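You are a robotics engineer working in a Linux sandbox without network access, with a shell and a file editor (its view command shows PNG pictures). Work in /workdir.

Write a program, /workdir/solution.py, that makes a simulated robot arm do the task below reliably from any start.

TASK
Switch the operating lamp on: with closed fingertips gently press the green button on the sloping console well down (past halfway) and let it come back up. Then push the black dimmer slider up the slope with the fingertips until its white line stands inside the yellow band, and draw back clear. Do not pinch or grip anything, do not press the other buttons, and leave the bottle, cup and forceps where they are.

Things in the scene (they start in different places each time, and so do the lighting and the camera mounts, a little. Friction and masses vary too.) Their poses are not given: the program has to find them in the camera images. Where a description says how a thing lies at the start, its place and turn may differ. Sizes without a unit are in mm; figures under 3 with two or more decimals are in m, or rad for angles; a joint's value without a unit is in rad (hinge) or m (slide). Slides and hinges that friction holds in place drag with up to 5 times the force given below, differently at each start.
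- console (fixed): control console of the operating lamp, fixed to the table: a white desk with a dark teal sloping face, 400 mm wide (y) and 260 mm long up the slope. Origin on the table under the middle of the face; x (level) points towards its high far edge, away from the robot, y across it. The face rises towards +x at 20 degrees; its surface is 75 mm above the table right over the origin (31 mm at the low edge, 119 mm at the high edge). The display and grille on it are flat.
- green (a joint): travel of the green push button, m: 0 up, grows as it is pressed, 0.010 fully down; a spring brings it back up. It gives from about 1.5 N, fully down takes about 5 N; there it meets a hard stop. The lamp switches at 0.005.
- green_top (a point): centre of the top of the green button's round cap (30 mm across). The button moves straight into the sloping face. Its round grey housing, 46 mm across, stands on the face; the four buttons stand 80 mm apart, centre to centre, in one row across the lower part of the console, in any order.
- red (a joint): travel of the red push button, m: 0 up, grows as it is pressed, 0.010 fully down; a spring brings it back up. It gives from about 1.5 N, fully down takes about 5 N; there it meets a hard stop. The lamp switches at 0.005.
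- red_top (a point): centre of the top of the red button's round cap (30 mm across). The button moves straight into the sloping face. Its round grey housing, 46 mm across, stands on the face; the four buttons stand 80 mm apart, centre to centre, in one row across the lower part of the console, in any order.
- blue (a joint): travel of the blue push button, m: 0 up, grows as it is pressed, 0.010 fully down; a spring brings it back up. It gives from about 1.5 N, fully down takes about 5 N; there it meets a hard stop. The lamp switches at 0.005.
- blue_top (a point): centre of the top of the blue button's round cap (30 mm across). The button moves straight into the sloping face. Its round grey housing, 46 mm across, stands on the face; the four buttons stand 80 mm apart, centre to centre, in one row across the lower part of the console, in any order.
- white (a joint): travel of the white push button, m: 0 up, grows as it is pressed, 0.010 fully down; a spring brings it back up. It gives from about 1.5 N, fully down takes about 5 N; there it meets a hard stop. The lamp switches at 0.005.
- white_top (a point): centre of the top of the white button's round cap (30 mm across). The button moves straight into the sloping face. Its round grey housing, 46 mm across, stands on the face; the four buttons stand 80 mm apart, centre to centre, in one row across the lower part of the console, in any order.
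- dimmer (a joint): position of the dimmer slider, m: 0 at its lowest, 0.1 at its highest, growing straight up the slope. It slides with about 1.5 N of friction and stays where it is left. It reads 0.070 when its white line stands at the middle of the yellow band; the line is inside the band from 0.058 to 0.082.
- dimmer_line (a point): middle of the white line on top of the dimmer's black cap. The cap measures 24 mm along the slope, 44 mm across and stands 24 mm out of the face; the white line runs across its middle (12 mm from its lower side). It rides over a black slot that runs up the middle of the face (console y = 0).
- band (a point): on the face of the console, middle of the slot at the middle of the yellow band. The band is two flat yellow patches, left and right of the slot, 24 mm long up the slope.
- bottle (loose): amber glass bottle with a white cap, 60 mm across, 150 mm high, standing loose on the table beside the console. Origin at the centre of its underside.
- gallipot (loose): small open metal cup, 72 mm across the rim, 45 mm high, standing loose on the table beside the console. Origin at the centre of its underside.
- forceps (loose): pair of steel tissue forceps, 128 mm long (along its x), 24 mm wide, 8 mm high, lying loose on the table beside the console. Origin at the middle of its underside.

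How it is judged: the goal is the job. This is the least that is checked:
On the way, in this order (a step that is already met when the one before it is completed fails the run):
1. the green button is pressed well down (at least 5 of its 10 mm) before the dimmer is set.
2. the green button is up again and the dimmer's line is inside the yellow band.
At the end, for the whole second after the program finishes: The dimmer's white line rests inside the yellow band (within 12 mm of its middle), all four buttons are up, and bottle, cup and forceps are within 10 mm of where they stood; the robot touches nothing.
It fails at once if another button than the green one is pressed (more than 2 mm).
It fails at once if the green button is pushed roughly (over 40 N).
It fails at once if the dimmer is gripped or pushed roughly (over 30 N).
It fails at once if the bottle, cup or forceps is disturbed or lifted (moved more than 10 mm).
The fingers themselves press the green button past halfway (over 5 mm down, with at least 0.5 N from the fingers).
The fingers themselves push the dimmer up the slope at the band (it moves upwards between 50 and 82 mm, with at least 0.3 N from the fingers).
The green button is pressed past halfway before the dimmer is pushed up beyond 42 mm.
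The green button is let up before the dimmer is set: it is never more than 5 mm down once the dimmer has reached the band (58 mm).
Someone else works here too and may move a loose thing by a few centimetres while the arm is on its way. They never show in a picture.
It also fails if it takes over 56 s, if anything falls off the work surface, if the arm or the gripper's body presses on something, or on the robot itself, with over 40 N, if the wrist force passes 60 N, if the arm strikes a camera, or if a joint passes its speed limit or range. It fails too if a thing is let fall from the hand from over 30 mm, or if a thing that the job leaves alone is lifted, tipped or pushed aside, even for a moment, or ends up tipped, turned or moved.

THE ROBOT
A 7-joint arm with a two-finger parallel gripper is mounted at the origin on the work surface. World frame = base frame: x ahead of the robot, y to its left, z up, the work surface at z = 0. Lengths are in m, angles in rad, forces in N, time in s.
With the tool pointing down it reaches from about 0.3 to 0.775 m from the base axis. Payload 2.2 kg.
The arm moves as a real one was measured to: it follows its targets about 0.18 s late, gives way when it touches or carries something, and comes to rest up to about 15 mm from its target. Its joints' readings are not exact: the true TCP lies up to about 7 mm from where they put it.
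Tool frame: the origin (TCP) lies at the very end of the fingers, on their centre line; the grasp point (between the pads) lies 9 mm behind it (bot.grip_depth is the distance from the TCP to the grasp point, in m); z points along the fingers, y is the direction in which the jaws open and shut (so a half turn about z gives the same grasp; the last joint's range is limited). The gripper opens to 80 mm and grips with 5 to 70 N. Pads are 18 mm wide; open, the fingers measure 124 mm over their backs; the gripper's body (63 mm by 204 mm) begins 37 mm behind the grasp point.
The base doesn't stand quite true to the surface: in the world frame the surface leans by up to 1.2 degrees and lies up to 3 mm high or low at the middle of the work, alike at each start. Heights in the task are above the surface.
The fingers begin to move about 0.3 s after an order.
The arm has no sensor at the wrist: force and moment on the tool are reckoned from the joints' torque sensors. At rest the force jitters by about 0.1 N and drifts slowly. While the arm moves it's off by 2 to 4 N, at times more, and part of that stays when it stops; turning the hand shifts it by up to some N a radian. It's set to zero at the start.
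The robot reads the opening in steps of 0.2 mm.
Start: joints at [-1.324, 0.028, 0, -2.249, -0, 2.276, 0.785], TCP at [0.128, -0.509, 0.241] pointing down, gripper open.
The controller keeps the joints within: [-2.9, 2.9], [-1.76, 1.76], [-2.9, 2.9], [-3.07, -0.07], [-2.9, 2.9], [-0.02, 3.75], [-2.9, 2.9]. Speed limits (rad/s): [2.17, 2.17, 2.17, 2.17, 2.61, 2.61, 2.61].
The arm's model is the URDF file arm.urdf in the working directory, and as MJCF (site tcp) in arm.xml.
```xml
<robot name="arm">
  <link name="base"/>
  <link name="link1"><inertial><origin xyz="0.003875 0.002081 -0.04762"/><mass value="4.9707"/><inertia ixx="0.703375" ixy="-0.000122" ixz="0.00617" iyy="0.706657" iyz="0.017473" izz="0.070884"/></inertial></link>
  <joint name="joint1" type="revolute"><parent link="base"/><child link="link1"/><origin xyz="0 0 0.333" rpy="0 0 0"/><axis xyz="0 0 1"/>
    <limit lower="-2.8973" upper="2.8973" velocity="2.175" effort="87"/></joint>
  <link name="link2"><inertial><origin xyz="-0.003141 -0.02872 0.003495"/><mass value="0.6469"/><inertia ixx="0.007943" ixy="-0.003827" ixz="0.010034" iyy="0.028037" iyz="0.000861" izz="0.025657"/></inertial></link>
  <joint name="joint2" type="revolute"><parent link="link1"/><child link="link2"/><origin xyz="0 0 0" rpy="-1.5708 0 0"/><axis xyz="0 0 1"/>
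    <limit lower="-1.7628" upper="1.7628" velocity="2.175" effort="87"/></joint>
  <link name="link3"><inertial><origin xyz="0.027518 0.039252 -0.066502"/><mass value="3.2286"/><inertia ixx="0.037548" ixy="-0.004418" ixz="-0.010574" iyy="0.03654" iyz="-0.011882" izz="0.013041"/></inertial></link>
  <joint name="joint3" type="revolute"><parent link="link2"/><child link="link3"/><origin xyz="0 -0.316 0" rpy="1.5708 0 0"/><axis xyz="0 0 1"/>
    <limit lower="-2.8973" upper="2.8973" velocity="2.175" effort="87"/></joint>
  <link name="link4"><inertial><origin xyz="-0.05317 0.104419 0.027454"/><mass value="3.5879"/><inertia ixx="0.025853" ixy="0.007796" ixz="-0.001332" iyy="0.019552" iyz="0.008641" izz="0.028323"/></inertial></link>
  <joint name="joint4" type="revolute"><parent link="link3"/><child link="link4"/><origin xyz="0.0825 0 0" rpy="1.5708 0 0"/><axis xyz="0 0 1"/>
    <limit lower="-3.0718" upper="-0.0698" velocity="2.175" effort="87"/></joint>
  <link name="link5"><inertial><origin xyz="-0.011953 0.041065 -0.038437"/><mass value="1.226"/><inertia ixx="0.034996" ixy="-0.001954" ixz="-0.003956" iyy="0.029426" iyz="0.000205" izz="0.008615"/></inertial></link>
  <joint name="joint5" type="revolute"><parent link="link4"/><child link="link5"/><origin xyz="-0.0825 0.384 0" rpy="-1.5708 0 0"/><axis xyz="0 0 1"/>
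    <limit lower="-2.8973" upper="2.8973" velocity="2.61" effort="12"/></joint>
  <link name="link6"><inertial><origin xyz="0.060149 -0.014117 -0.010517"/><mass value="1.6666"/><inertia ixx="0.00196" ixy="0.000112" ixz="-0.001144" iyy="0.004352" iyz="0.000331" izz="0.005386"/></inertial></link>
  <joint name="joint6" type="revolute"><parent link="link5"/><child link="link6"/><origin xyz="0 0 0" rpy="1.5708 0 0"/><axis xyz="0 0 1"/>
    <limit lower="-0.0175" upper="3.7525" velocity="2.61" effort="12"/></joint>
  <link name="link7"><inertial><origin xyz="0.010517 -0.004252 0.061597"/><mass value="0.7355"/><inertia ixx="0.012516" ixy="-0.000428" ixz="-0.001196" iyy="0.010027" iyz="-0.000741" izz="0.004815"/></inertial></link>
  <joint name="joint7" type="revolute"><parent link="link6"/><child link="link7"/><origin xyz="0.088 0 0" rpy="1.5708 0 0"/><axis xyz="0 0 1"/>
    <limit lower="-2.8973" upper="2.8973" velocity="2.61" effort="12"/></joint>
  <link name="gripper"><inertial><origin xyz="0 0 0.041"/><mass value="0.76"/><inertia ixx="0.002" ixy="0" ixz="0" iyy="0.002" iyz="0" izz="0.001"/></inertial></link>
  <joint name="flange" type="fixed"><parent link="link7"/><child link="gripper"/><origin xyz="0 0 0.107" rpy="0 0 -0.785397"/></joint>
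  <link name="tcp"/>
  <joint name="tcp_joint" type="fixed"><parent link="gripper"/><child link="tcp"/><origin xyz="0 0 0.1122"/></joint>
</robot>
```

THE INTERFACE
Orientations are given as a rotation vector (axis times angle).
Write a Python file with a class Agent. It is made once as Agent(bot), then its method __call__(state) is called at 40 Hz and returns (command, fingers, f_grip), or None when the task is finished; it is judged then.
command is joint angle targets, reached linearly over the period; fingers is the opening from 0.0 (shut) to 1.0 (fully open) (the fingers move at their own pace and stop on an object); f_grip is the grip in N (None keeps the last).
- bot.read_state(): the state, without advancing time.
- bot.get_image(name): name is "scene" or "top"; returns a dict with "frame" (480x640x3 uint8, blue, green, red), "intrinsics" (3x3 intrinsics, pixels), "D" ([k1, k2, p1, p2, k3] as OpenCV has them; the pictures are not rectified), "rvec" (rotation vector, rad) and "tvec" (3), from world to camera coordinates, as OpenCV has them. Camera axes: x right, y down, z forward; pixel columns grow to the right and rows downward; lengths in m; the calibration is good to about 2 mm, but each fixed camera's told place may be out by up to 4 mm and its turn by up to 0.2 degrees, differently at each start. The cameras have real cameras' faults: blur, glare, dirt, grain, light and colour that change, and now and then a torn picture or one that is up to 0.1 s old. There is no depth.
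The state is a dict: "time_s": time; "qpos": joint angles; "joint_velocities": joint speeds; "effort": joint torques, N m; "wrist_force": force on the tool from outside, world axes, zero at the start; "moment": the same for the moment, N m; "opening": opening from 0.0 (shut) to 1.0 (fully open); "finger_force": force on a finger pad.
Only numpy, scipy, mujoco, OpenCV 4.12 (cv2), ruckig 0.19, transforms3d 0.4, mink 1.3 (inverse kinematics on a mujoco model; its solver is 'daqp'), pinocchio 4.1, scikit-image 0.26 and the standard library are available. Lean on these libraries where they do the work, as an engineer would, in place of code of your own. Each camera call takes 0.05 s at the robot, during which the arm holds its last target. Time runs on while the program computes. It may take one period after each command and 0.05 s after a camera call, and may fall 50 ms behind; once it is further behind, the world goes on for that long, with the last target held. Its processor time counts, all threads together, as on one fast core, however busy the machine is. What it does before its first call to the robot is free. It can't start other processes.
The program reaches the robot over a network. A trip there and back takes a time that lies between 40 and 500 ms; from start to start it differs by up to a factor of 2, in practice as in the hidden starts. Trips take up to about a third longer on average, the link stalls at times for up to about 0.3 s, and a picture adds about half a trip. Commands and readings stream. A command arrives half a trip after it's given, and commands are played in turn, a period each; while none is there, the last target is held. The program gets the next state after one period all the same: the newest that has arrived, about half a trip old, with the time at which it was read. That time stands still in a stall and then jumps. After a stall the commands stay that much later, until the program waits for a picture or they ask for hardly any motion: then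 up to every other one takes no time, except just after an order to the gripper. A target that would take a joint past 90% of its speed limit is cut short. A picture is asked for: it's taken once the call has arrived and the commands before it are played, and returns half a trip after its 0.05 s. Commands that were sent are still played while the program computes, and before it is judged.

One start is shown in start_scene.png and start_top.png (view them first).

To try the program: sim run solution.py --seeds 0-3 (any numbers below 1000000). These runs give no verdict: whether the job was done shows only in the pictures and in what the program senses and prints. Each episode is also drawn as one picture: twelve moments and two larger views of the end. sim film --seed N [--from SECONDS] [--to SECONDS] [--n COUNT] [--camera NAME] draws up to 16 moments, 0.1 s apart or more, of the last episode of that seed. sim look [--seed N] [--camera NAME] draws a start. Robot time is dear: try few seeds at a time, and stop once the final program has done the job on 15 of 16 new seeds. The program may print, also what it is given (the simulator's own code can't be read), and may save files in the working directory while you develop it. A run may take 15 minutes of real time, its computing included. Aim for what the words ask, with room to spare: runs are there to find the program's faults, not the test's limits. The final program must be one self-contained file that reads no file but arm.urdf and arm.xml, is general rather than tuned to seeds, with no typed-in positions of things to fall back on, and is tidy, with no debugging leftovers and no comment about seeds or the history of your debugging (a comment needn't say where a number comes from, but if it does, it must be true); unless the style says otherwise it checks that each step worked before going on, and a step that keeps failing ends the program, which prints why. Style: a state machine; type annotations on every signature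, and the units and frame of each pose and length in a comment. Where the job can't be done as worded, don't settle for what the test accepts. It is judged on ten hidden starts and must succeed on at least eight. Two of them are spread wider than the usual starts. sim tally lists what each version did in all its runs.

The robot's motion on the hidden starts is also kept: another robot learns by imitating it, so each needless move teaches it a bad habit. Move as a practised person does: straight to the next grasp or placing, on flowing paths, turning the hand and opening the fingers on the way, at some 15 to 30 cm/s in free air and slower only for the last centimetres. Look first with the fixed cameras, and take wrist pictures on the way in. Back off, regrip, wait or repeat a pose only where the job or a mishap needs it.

View /workdir/start_scene.png

View /workdir/start_top.png

```bash
cd /workdir; ls -la; cat arm.xml; sim --help; sim run --help; nproc
```

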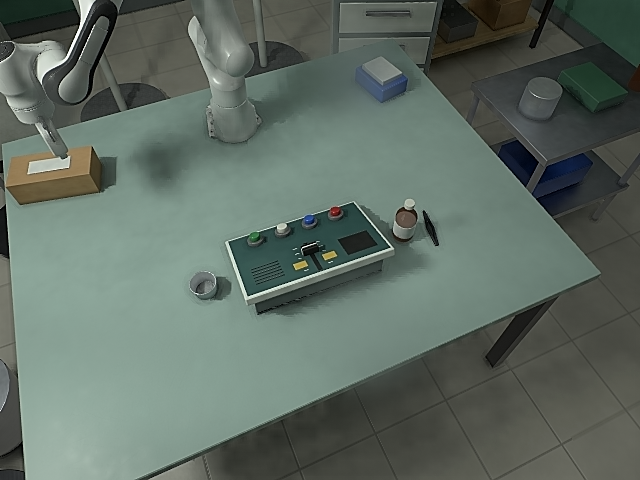

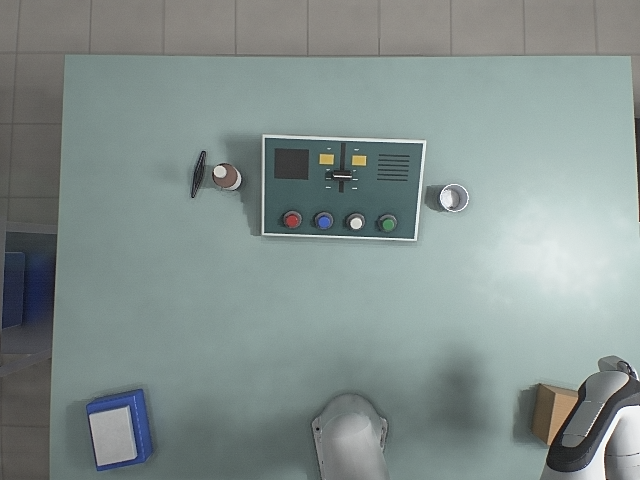

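```text
total 704
drwxr-xr-x  3 agent agent   4096 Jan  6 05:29 .
drwxr-xr-x 23 root  root    4096 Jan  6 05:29 ..
-rw-r--r--  1 agent agent   3571 Jan  1  1970 arm.urdf
-rw-r--r--  1 agent agent   2544 Jan  1  1970 arm.xml
drwxr-xr-x  2 agent agent   4096 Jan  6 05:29 pics
-rw-r--r--  1 agent agent 334250 Jan  1  1970 start_scene.png
-rw-r--r--  1 agent agent 363388 Jan  1  1970 start_top.png
<mujoco model="arm">
  <compiler angle="radian" eulerseq="XYZ"/>
  <worldbody>
    <body name="link1" pos="0 0 0.333" euler="0 0 0">
      <joint name="joint1" axis="0 0 1" range="-2.8973 2.8973" armature="0.0803"/>
      <inertial pos="0.003875 0.002081 -0.04762" mass="4.9707" fullinertia="0.703375 0.706657 0.070884 -0.000122 0.00617 0.017473"/>
      <body name="link2" pos="0 0 0" euler="-1.5708 0 0">
        <joint name="joint2" axis="0 0 1" range="-1.7628 1.7628" armature="0.0133"/>
        <inertial pos="-0.003141 -0.02872 0.003495" mass="0.6469" fullinertia="0.007943 0.028037 0.025657 -0.003827 0.010034 0.000861"/>
        <body name="link3" pos="0 -0.316 0" euler="1.5708 0 0">
          <joint name="joint3" axis="0 0 1" range="-2.8973 2.8973" armature="0.0404"/>
          <inertial pos="0.027518 0.039252 -0.066502" mass="3.2286" fullinertia="0.037548 0.03654 0.013041 -0.004418 -0.010574 -0.011882"/>
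          <body name="link4" pos="0.0825 0 0" euler="1.5708 0 0">
            <joint name="joint4" axis="0 0 1" range="-3.0718 -0.0698" armature="0.0903"/>
            <inertial pos="-0.05317 0.104419 0.027454" mass="3.5879" fullinertia="0.025853 0.019552 0.028323 0.007796 -0.001332 0.008641"/>
            <body name="link5" pos="-0.0825 0.384 0" euler="-1.5708 0 0">
              <joint name="joint5" axis="0 0 1" range="-2.8973 2.8973" armature="0.109"/>
              <inertial pos="-0.011953 0.041065 -0.038437" mass="1.226" fullinertia="0.034996 0.029426 0.008615 -0.001954 -0.003956 0.000205"/>
              <body name="link6" pos="0 0 0" euler="1.5708 0 0">
                <joint name="joint6" axis="0 0 1" range="-0.0175 3.7525" armature="0.0854"/>
                <inertial pos="0.060149 -0.014117 -0.010517" mass="1.6666" fullinertia="0.00196 0.004352 0.005386 0.000112 -0.001144 0.000331"/>
                <body name="link7" pos="0.088 0 0" euler="1.5708 0 0">
                  <joint name="joint7" axis="0 0 1" range="-2.8973 2.8973" armature="0.0305"/>
                  <inertial pos="0.010517 -0.004252 0.061597" mass="0.7355" fullinertia="0.012516 0.010027 0.004815 -0.000428 -0.001196 -0.000741"/>
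                  <body name="gripper" pos="0 0 0.107" euler="0 0 -0.785397">
                    <inertial pos="0 0 0.041" mass="0.76" diaginertia="0.002 0.002 0.001"/>
                    <site name="tcp" pos="0 0 0.1122"/>
                  </body>
                </body>
              </body>
            </body>
          </body>
        </body>
      </body>
    </body>
  </worldbody>
</mujoco>usage: sim [-h] {run,look,film,tally} ...

positional arguments:
  {run,look,film,tally}

options:
  -h, --help            show this help message and exit
usage: sim run [-h] [--seeds SEEDS] [--film] program

positional arguments:
  program

options:
  -h, --help     show this help message and exit
  --seeds SEEDS
  --film
4
```

```bash
cd /workdir; sim look --help; sim film --help; for s in 1 2 3; do sim look --seed $s; done; ls -la pics; python -c "import sys; print(sys.version)"; sim tally
```

```text
usage: sim look [-h] [--seed SEED] [--camera CAMERA]

options:
  -h, --help       show this help message and exit
  --seed SEED
  --camera CAMERA
usage: sim film [-h] [--seed SEED] [--from START] [--to STOP] [--n N]
                [--camera CAMERA]

options:
  -h, --help       show this help message and exit
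  --seed SEED
  --from START
  --to STOP
  --n N
  --camera CAMERA
picture: /workdir/pics/look_1.png
picture: /workdir/pics/look_2.png
picture: /workdir/pics/look_3.png
total 1096
drwxr-xr-x 2 agent agent   4096 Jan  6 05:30 .
drwxr-xr-x 3 agent agent   4096 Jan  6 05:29 ..
-rw-r--r-- 1 agent agent 382770 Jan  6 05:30 look_1.png
-rw-r--r-- 1 agent agent 365069 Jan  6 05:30 look_2.png
-rw-r--r-- 1 agent agent 356378 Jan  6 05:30 look_3.png
3.13.15 (main, Aug  5 2026, 12:25:43) [GCC 15.3.0]
no runs yet
```

View /workdir/pics/look_1.png

View /workdir/pics/look_2.png

```bash
cd /workdir; python -c "
import cv2
a=cv2.imread('start_top.png')[120:255,240:450];b=cv2.imread('start_scene.png')[190:325,205:415]
import numpy as np
cv2.imwrite('pics/z.png',np.vstack([cv2.resize(x,None,fx=5,fy=5,interpolation=cv2.INTER_CUBIC) for x in (a,b)]))"
```

View /workdir/pics/z.png

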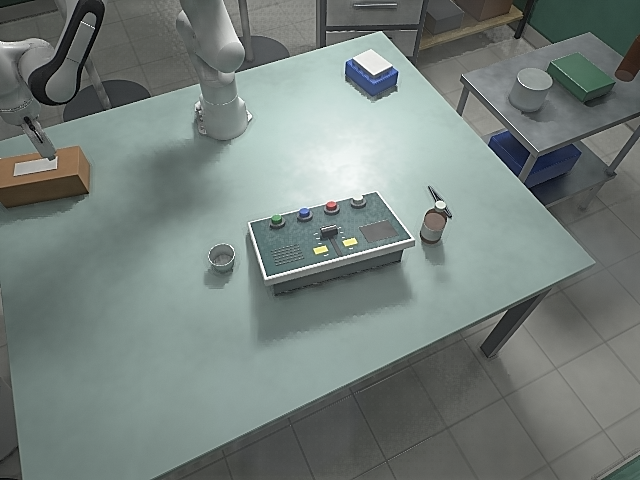

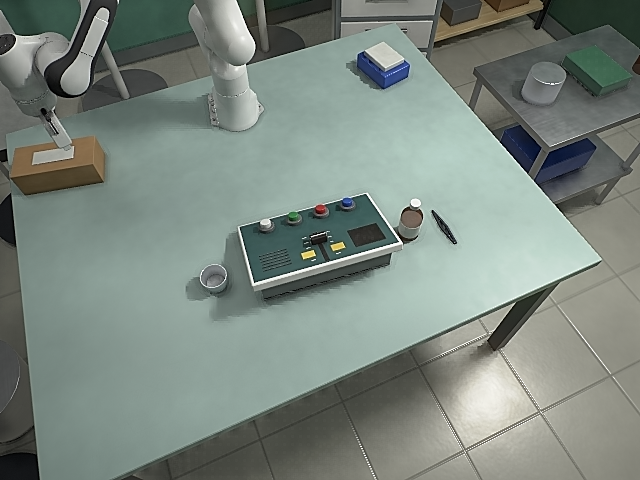

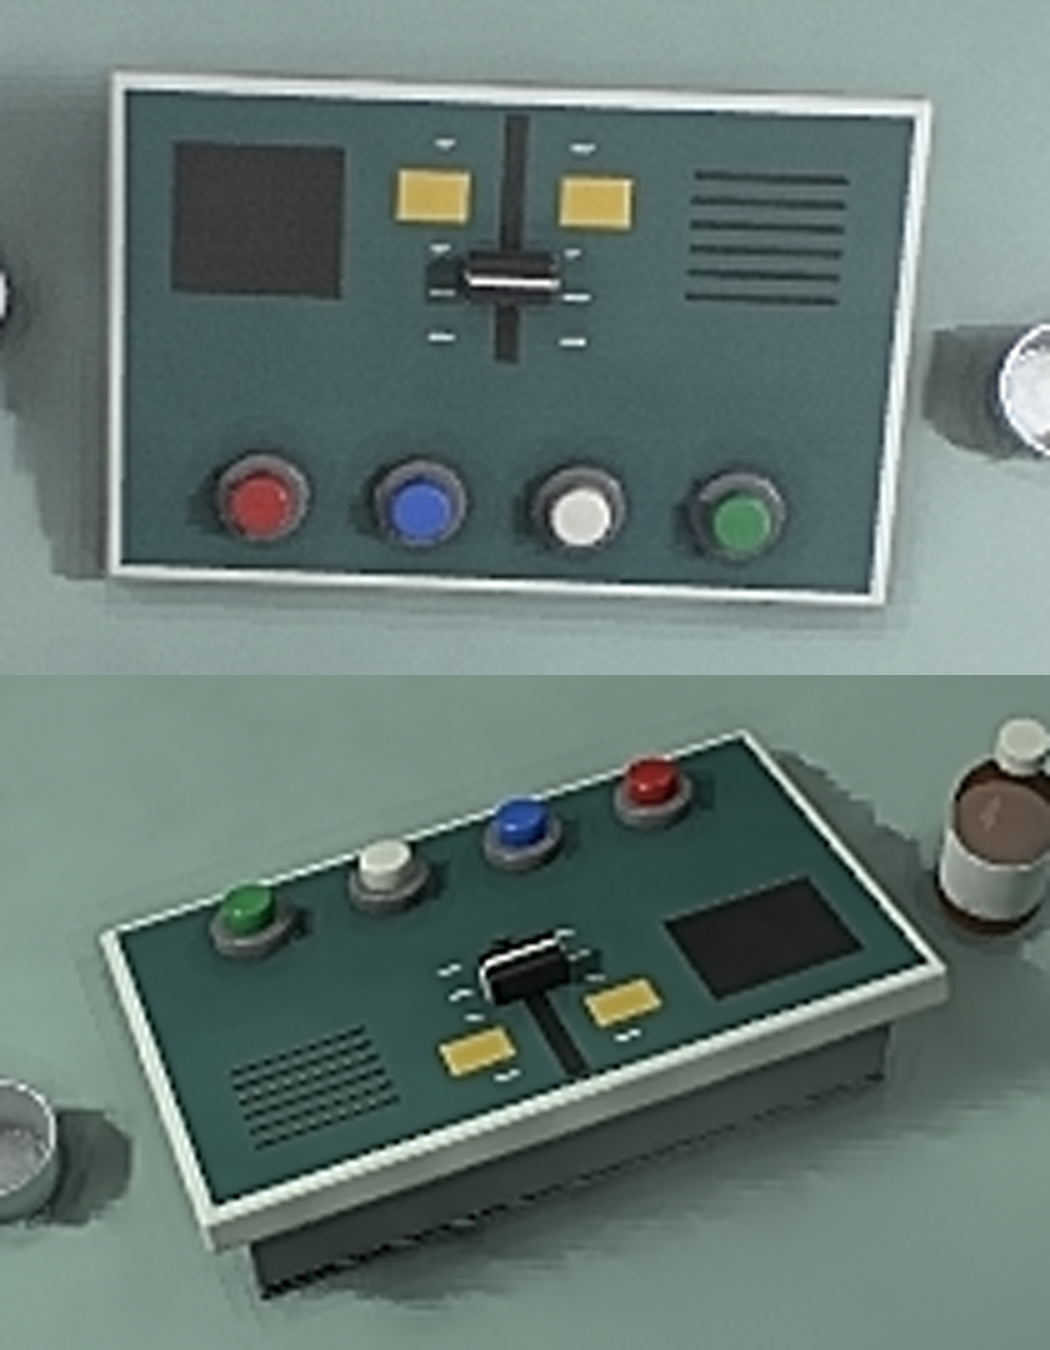

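```bash
cd /workdir; mkdir -p dev data; cat > dev/grab.py <<'E'
import pickle, os, numpy as np
class Agent:
    def __init__(s,bot): s.bot=bot; s.n=0; s.ims=[]; s.ts=[]
    def __call__(s,st):
        if s.n==0: s.q=np.array(st['qpos']); print(st, s.bot.grip_depth)
        s.ts.append(round(st['time_s'],3)); s.n+=1
        if s.n==1:
            for c in ('top','scene','top','scene'):
                im=s.bot.get_image(c); s.ims.append((c,im)); s.ts.append(('im',round(s.bot.read_state()['time_s'],3)))
        if s.n>6:
            k=len([f for f in os.listdir('data') if f.startswith('g')])
            import time
            name='data/g%02d_%d.pkl'%(k,int(abs(s.ims[0][1]['tvec'][0])*1e6))
            pickle.dump(s.ims,open(name,'wb')); print(name,s.ts); return None
        return s.q,1.0,None
E
time sim run dev/grab.py --seeds 0-7; ls data pics
```

```text
seed 0: ran (2.19 s)
  peaks (forces smoothed over 0.04 s; joint_speed as a share of its limit): {'wrist_N': 0.07, 'joint_speed': 0.0}
  printed:
    {'time_s': 0.0, 'qpos': array([-1.32411048e+00,  2.65995746e-02,  1.67564784e-04, -2.24807501e+00,
           -5.49063286e-08,  2.27615541e+00,  7.85422010e-01]), 'joint_velocities': array([-0.00077904, -0.00098906, -0.00078255, -0.00067417,  0.0002562 ,
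            0.00105545, -0.00011433]), 'effort': array([ -0.20272985, -28.78083652,  -0.11674516,  20.73780044,
             0.47531926,   2.23416021,   0.16241222]), 'wrist_force': array([0., 0., 0.]), 'moment': array([-0.00262429, -0.00169749, -0.00394735]), 'finger_force': 0.0, 'opening': 0.9998012422360248} 0.0088
    data/g03_67129.pkl [0.0, ('im', 0.125), ('im', 0.267), ('im', 0.458), ('im', 0.65), 0.675, 0.683, 0.717, 0.717, 0.767, 0.8]
seed 1: ran (2.1 s)
  peaks (forces smoothed over 0.04 s; joint_speed as a share of its limit): {'wrist_N': 0.07, 'joint_speed': 0.0}
  printed:
    {'time_s': 0.0, 'qpos': array([-1.32409640e+00,  2.66124836e-02,  1.47920802e-04, -2.24808904e+00,
            3.92417577e-06,  2.27619267e+00,  7.85394169e-01]), 'joint_velocities': array([-6.72154253e-04, -7.17612434e-04,  6.11987466e-04, -4.18366466e-05,
            3.47955960e-04,  5.00633346e-04,  9.50829908e-05]), 'effort': array([ -0.19685292, -28.73710655,  -0.09572256,  20.78985609,
             0.51427337,   2.25095559,   0.16172752]), 'wrist_force': array([0., 0., 0.]), 'moment': array([ 0.00389528, -0.00891223,  0.00263677]), 'finger_force': 0.0, 'opening': 0.9998012422360248} 0.0088
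    data/g00_87538.pkl [0.0, ('im', 0.117), ('im', 0.25), ('im', 0.417), ('im', 0.558), 0.592, 0.617, 0.642, 0.667, 0.692, 0.717]
seed 2: ran (2.4 s)
  peaks (forces smoothed over 0.04 s; joint_speed as a share of its limit): {'wrist_N': 0.07, 'joint_speed': 0.0}
  printed:
    {'time_s': 0.0, 'qpos': array([-1.32407744e+00,  2.66129658e-02,  1.56980257e-04, -2.24807633e+00,
           -1.14009010e-05,  2.27620397e+00,  7.85403556e-01]), 'joint_velocities': array([ 0.00040754, -0.00042598,  0.00026084, -0.00120704,  0.00025772,
            0.00012768, -0.00013086]), 'effort': array([ -0.20351876, -28.7772457 ,  -0.16108048,  20.73732345,
             0.48729956,   2.2371281 ,   0.11511133]), 'wrist_force': array([0., 0., 0.]), 'moment': array([ 0.00098101,  0.00511801, -0.00278746]), 'finger_force': 0.0, 'opening': 0.9998012422360248} 0.0088
    data/g02_55111.pkl [0.0, ('im', 0.233), ('im', 0.433), ('im', 0.625), ('im', 0.833), 0.858, 0.883, 0.908, 0.933, 0.958, 0.983]
seed 3: ran (2.37 s)
  peaks (forces smoothed over 0.04 s; joint_speed as a share of its limit): {'wrist_N': 0.07, 'joint_speed': 0.0}
  printed:
    {'time_s': 0.0, 'qpos': array([-1.32409110e+00,  2.66104313e-02,  1.42911384e-04, -2.24807793e+00,
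            2.28822476e-05,  2.27618525e+00,  7.85407998e-01]), 'joint_velocities': array([ 2.60007630e-05, -2.81719644e-04, -3.21443316e-04, -1.03685761e-03,
           -9.63990147e-05, -4.98927612e-04, -2.26179986e-04]), 'effort': array([ -0.15912143, -28.75857149,  -0.13824954,  20.69738693,
             0.48616266,   2.26251008,   0.17085416]), 'wrist_force': array([0., 0., 0.]), 'moment': array([-0.00259248, -0.00360402, -0.00551117]), 'finger_force': 0.0, 'opening': 0.9998012422360248} 0.0088
    data/g01_79480.pkl [0.0, ('im', 0.15), ('im', 0.358), ('im', 0.592), ('im', 0.792), 0.817, 0.842, 0.867, 0.892, 0.917, 0.942]
seed 4: ran (2.24 s)
  peaks (forces smoothed over 0.04 s; joint_speed as a share of its limit): {'wrist_N': 0.07, 'joint_speed': 0.0}
  printed:
    {'time_s': 0.0, 'qpos': array([-1.32409308e+00,  2.66130767e-02,  1.53002650e-04, -2.24806663e+00,
            6.86247978e-06,  2.27618429e+00,  7.85377431e-01]), 'joint_velocities': array([-0.00025944, -0.00101093, -0.00051276, -0.00050178,  0.00018394,
           -0.00020061, -0.00022808]), 'effort': array([ -0.18782549, -28.81263658,  -0.15422989,  20.74534302,
             0.46626935,   2.29469773,   0.10451775]), 'wrist_force': array([0., 0., 0.]), 'moment': array([ 0.01023654, -0.00735231,  0.01099287]), 'finger_force': 0.0, 'opening': 0.9998012422360248} 0.0088
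    data/g05_76467.pkl [0.0, ('im', 0.15), ('im', 0.308), ('im', 0.508), ('im', 0.692), 0.708, 0.725, 0.767, 0.792, 0.808, 0.842]
seed 5: ran (2.4 s)
  peaks (forces smoothed over 0.04 s; joint_speed as a share of its limit): {'wrist_N': 0.07, 'joint_speed': 0.0}
  printed:
    {'time_s': 0.0, 'qpos': array([-1.32409004e+00,  2.65981408e-02,  1.49340023e-04, -2.24809941e+00,
            9.53831290e-06,  2.27616659e+00,  7.85373164e-01]), 'joint_velocities': array([-4.06618360e-04, -1.33426945e-03,  4.50733072e-05, -6.85562238e-04,
            2.25787756e-04, -9.76066000e-04, -6.51861497e-04]), 'effort': array([ -0.16958583, -28.82325785,  -0.11415067,  20.67725828,
             0.45837817,   2.22626783,   0.18025776]), 'wrist_force': array([0., 0., 0.]), 'moment': array([-0.0008651 ,  0.00231561,  0.00371195]), 'finger_force': 0.0, 'opening': 0.9998012422360248} 0.0088
    data/g06_74458.pkl [0.0, ('im', 0.117), ('im', 0.483), ('im', 0.65), ('im', 0.85), 0.875, 0.9, 0.917, 0.95, 0.967, 0.992]
seed 6: ran (2.16 s)
  peaks (forces smoothed over 0.04 s; joint_speed as a share of its limit): {'wrist_N': 0.07, 'joint_speed': 0.0}
  printed:
    {'time_s': 0.0, 'qpos': array([-1.32411175e+00,  2.65958272e-02,  1.48831250e-04, -2.24808397e+00,
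           -1.60820664e-05,  2.27620154e+00,  7.85397536e-01]), 'joint_velocities': array([ 8.05539329e-08, -1.06815419e-03, -4.10448432e-04, -4.47716581e-04,
            5.23699874e-05, -2.45262799e-04, -1.58854528e-04]), 'effort': array([ -0.15074035, -28.73937261,  -0.11487891,  20.74564519,
             0.43905501,   2.25954351,   0.1311961 ]), 'wrist_force': array([0., 0., 0.]), 'moment': array([0.0045035 , 0.00163887, 0.00208875]), 'finger_force': 0.0, 'opening': 0.9998012422360248} 0.0088
    data/g04_55294.pkl [0.0, ('im', 0.133), ('im', 0.292), ('im', 0.45), ('im', 0.617), 0.633, 0.675, 0.692, 0.725, 0.75, 0.775]
seed 7: ran (2.33 s)
  peaks (forces smoothed over 0.04 s; joint_speed as a share of its limit): {'wrist_N': 0.07, 'joint_speed': 0.0}
  printed:
    {'time_s': 0.0, 'qpos': array([-1.32410659e+00,  2.66135571e-02,  1.45829980e-04, -2.24810482e+00,
            6.97603057e-06,  2.27617115e+00,  7.85396795e-01]), 'joint_velocities': array([-1.50174405e-05, -6.22186145e-04,  4.22633883e-04, -1.09307148e-03,
            1.72950392e-04,  2.31769025e-04, -5.01793245e-04]), 'effort': array([ -0.11300027, -28.80756833,  -0.18760861,  20.78611268,
             0.46305407,   2.18714603,   0.16562628]), 'wrist_force': array([0., 0., 0.]), 'moment': array([-0.00549731,  0.00368146,  0.00997332]), 'finger_force': 0.0, 'opening': 0.9998012422360248} 0.0088
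    data/g07_73229.pkl [0.0, ('im', 0.15), ('im', 0.375), ('im', 0.558), ('im', 0.767), 0.8, 0.825, 0.85, 0.867, 0.892, 0.917]
seed 0 drawn, picture: /workdir/pics/film_8_0.png
seed 1 drawn, picture: /workdir/pics/film_8_1.png
seed 2 drawn, picture: /workdir/pics/film_8_2.png
seed 3 drawn, picture: /workdir/pics/film_8_3.png
seed 4 drawn, picture: /workdir/pics/film_8_4.png
seed 5 drawn, picture: /workdir/pics/film_8_5.png
seed 6 drawn, picture: /workdir/pics/film_8_6.png
seed 7 drawn, picture: /workdir/pics/film_8_7.png
8 run
data:
g00_87538.pkl
g01_79480.pkl
g02_55111.pkl
g03_67129.pkl
g04_55294.pkl
g05_76467.pkl
g06_74458.pkl
g07_73229.pkl

pics:
film_8_0.png
film_8_1.png
film_8_2.png
film_8_3.png
film_8_4.png
film_8_5.png
film_8_6.png
film_8_7.png
look_1.png
look_2.png
look_3.png
z.png

real	0m15.359s
user	0m0.025s
sys	0m0.012s
```

```bash
cd /workdir; cat > dev/v.py <<'E'
import pickle,glob,cv2,numpy as np
np.set_printoptions(precision=4,suppress=True)
rows=[]
for f in sorted(glob.glob('data/g*.pkl')):
    d=pickle.load(open(f,'rb')); r=[]
    for c,im in d[:2]:
        R=cv2.Rodrigues(np.array(im['rvec']))[0]; print(c,-R.T@im['tvec'],R[2],np.array(im['intrinsics'])[[0,0,1],[0,2,2]],im['D'])
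        a=im['frame'][95:275,210:470] if c=='top' else im['frame'][160:340,190:450]
        r.append(cv2.resize(a,None,fx=1.8,fy=1.8,interpolation=cv2.INTER_CUBIC))
    rows.append(np.hstack(r))
cv2.imwrite('pics/z.png',np.vstack([np.hstack(rows[i:i+2]) for i in range(0,8,2)]))
E
python dev/v.py
```

View /workdir/pics/z.png

```text
top [0.4252 0.0697 1.2963] [ 0.0975  0.0051 -0.9952] [492.  319.6 209. ] [ 0.16 -0.22  0.    0.    0.  ]
scene [ 1.2308 -0.2582  1.1781] [-0.519   0.2582 -0.8148] [490.84 316.42 217.2 ] [0. 0. 0. 0. 0.]
top [0.4481 0.0707 1.3008] [ 0.0641  0.0163 -0.9978] [492.  319.6 209. ] [ 0.16 -0.22  0.    0.    0.  ]
scene [ 1.2473 -0.2476  1.2035] [-0.5155  0.2292 -0.8257] [490.84 316.42 217.2 ] [0. 0. 0. 0. 0.]
top [0.4349 0.0876 1.2995] [ 0.0925 -0.0186 -0.9955] [492.  319.6 209. ] [ 0.16 -0.22  0.    0.    0.  ]
scene [ 1.2487 -0.2317  1.2025] [-0.5175  0.2192 -0.8271] [490.84 316.42 217.2 ] [0. 0. 0. 0. 0.]
top [0.4403 0.0601 1.2736] [ 0.0884  0.003  -0.9961] [492.  319.6 209. ] [ 0.16 -0.22  0.    0.    0.  ]
scene [ 1.2287 -0.2364  1.2147] [-0.5111  0.2318 -0.8277] [490.84 316.42 217.2 ] [0. 0. 0. 0. 0.]
top [0.4622 0.0558 1.2887] [ 0.072   0.0048 -0.9974] [492.  319.6 209. ] [ 0.16 -0.22  0.    0.    0.  ]
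scene [ 1.2299 -0.2438  1.2074] [-0.5116  0.2437 -0.8239] [490.84 316.42 217.2 ] [0. 0. 0. 0. 0.]
top [0.4259 0.0569 1.3005] [ 0.1007  0.0207 -0.9947] [492.  319.6 209. ] [ 0.16 -0.22  0.    0.    0.  ]
scene [ 1.2451 -0.2219  1.2016] [-0.5318  0.2329 -0.8142] [490.84 316.42 217.2 ] [0. 0. 0. 0. 0.]
top [0.4342 0.0823 1.2877] [ 0.0832 -0.0123 -0.9965] [492.  319.6 209. ] [ 0.16 -0.22  0.    0.    0.  ]
scene [ 1.2341 -0.2498  1.2013] [-0.5106  0.2401 -0.8256] [490.84 316.42 217.2 ] [0. 0. 0. 0. 0.]
top [0.4226 0.0615 1.2797] [ 0.0985  0.0216 -0.9949] [492.  319.6 209. ] [ 0.16 -0.22  0.    0.    0.  ]
scene [ 1.2236 -0.255   1.1768] [-0.5139  0.2403 -0.8235] [490.84 316.42 217.2 ] [0. 0. 0. 0. 0.]
```

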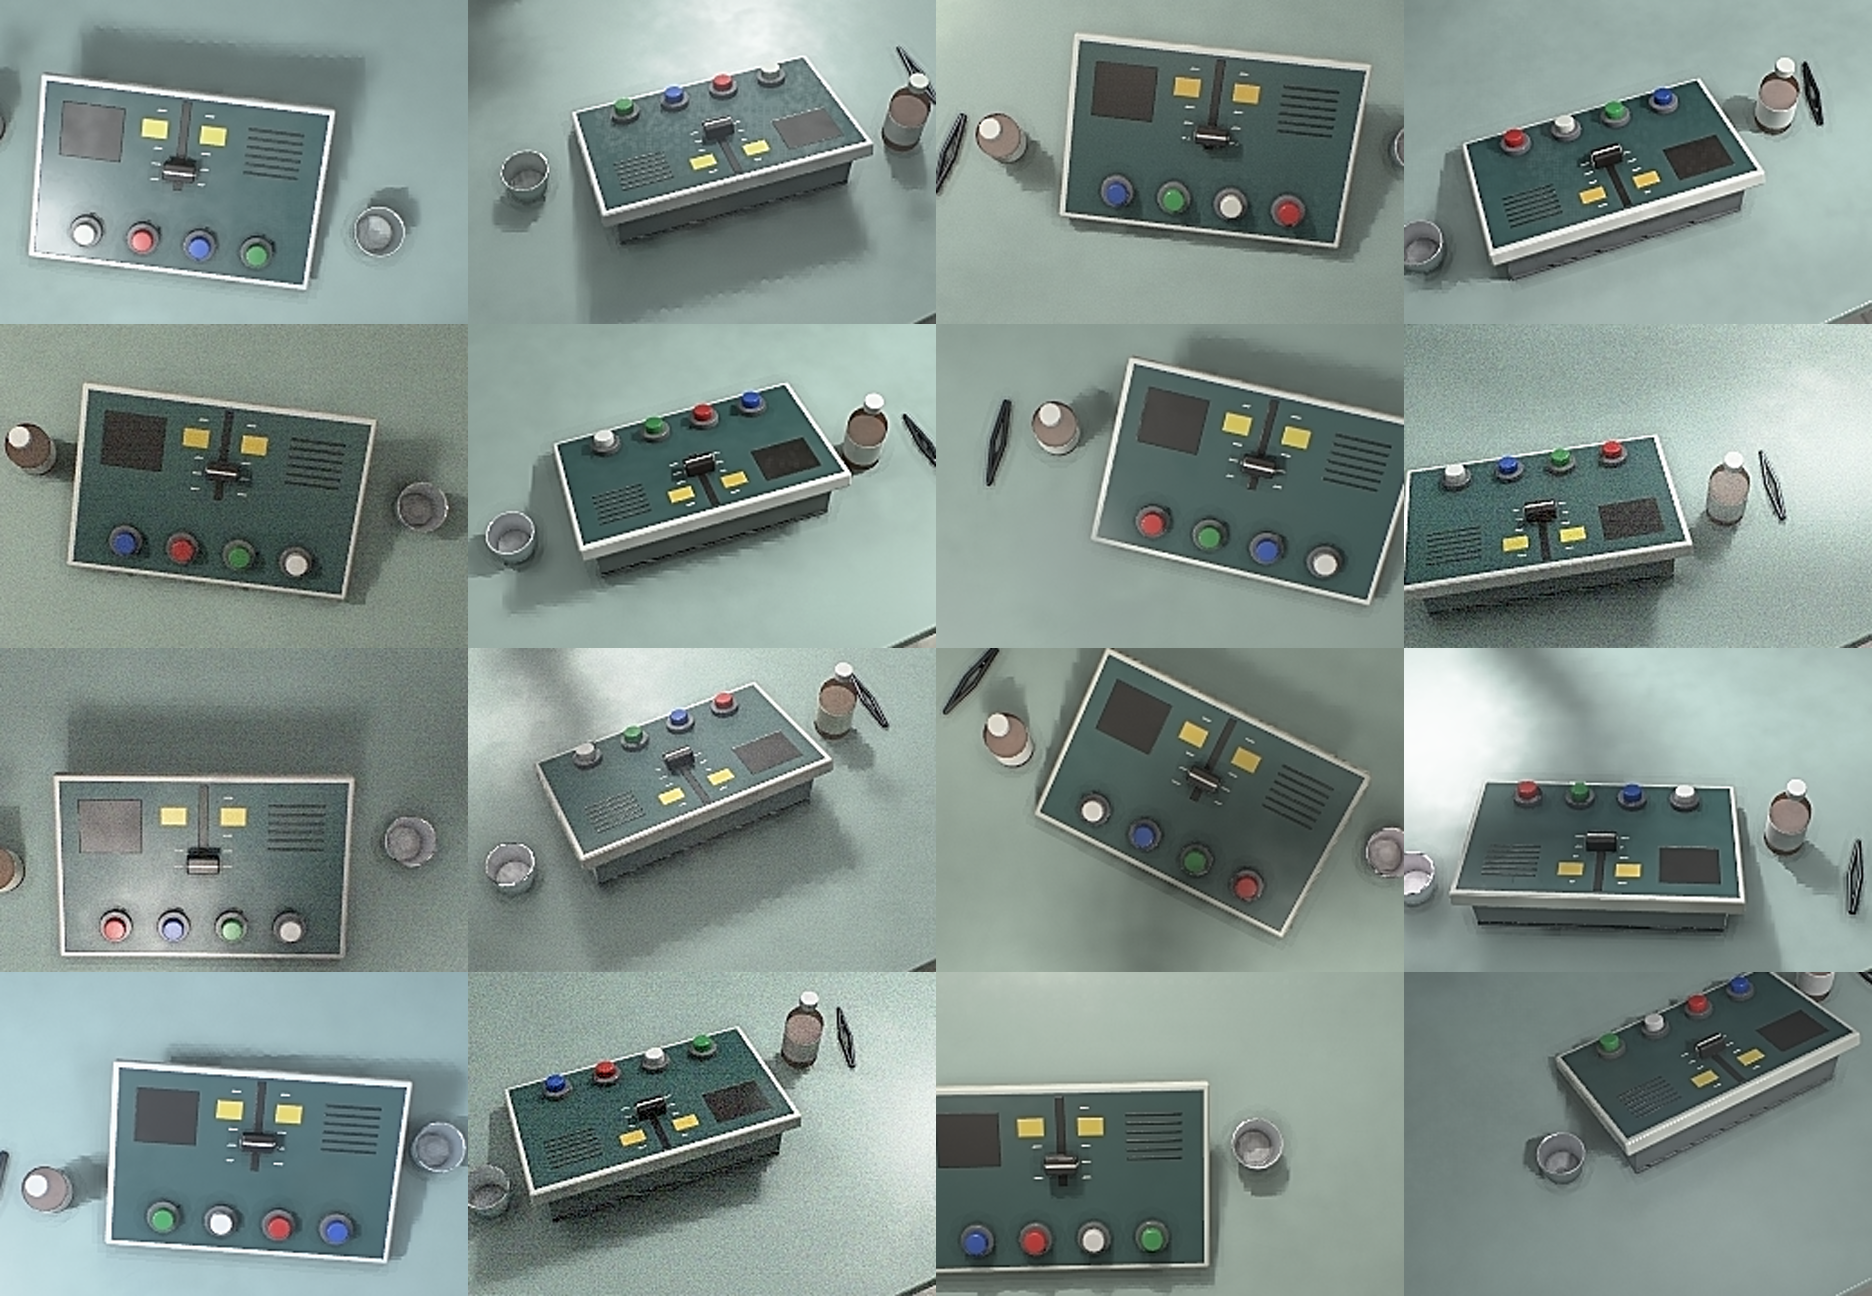

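```bash
cd /workdir; for s in $(seq 10 33); do sim look --seed $s --camera top >/dev/null; done; ls pics | head -50; python - <<'E'
import cv2,glob,numpy as np
fs=sorted(f for f in glob.glob('pics/look_*') if len(f.split('_')[1].split('.')[0])==2)
ims=[cv2.imread(f)[60:320,110:580] for f in fs]
cv2.imwrite('pics/z.png',np.vstack([np.hstack(ims[i:i+4]) for i in range(0,24,4)]))
E
```

View /workdir/pics/z.png

```text
film_8_0.png
film_8_1.png
film_8_2.png
film_8_3.png
film_8_4.png
film_8_5.png
film_8_6.png
film_8_7.png
look_1.png
look_10.png
look_11.png
look_12.png
look_13.png
look_14.png
look_15.png
look_16.png
look_17.png
look_18.png
look_19.png
look_2.png
look_20.png
look_21.png
look_22.png
look_23.png
look_24.png
look_25.png
look_26.png
look_27.png
look_3.png
look_4.png
look_5.png
look_6.png
look_7.png
look_8.png
look_9.png
z.png
Traceback (most recent call last):
  File "<stdin>", line 4, in <module>
ValueError: need at least one array to concatenate
```

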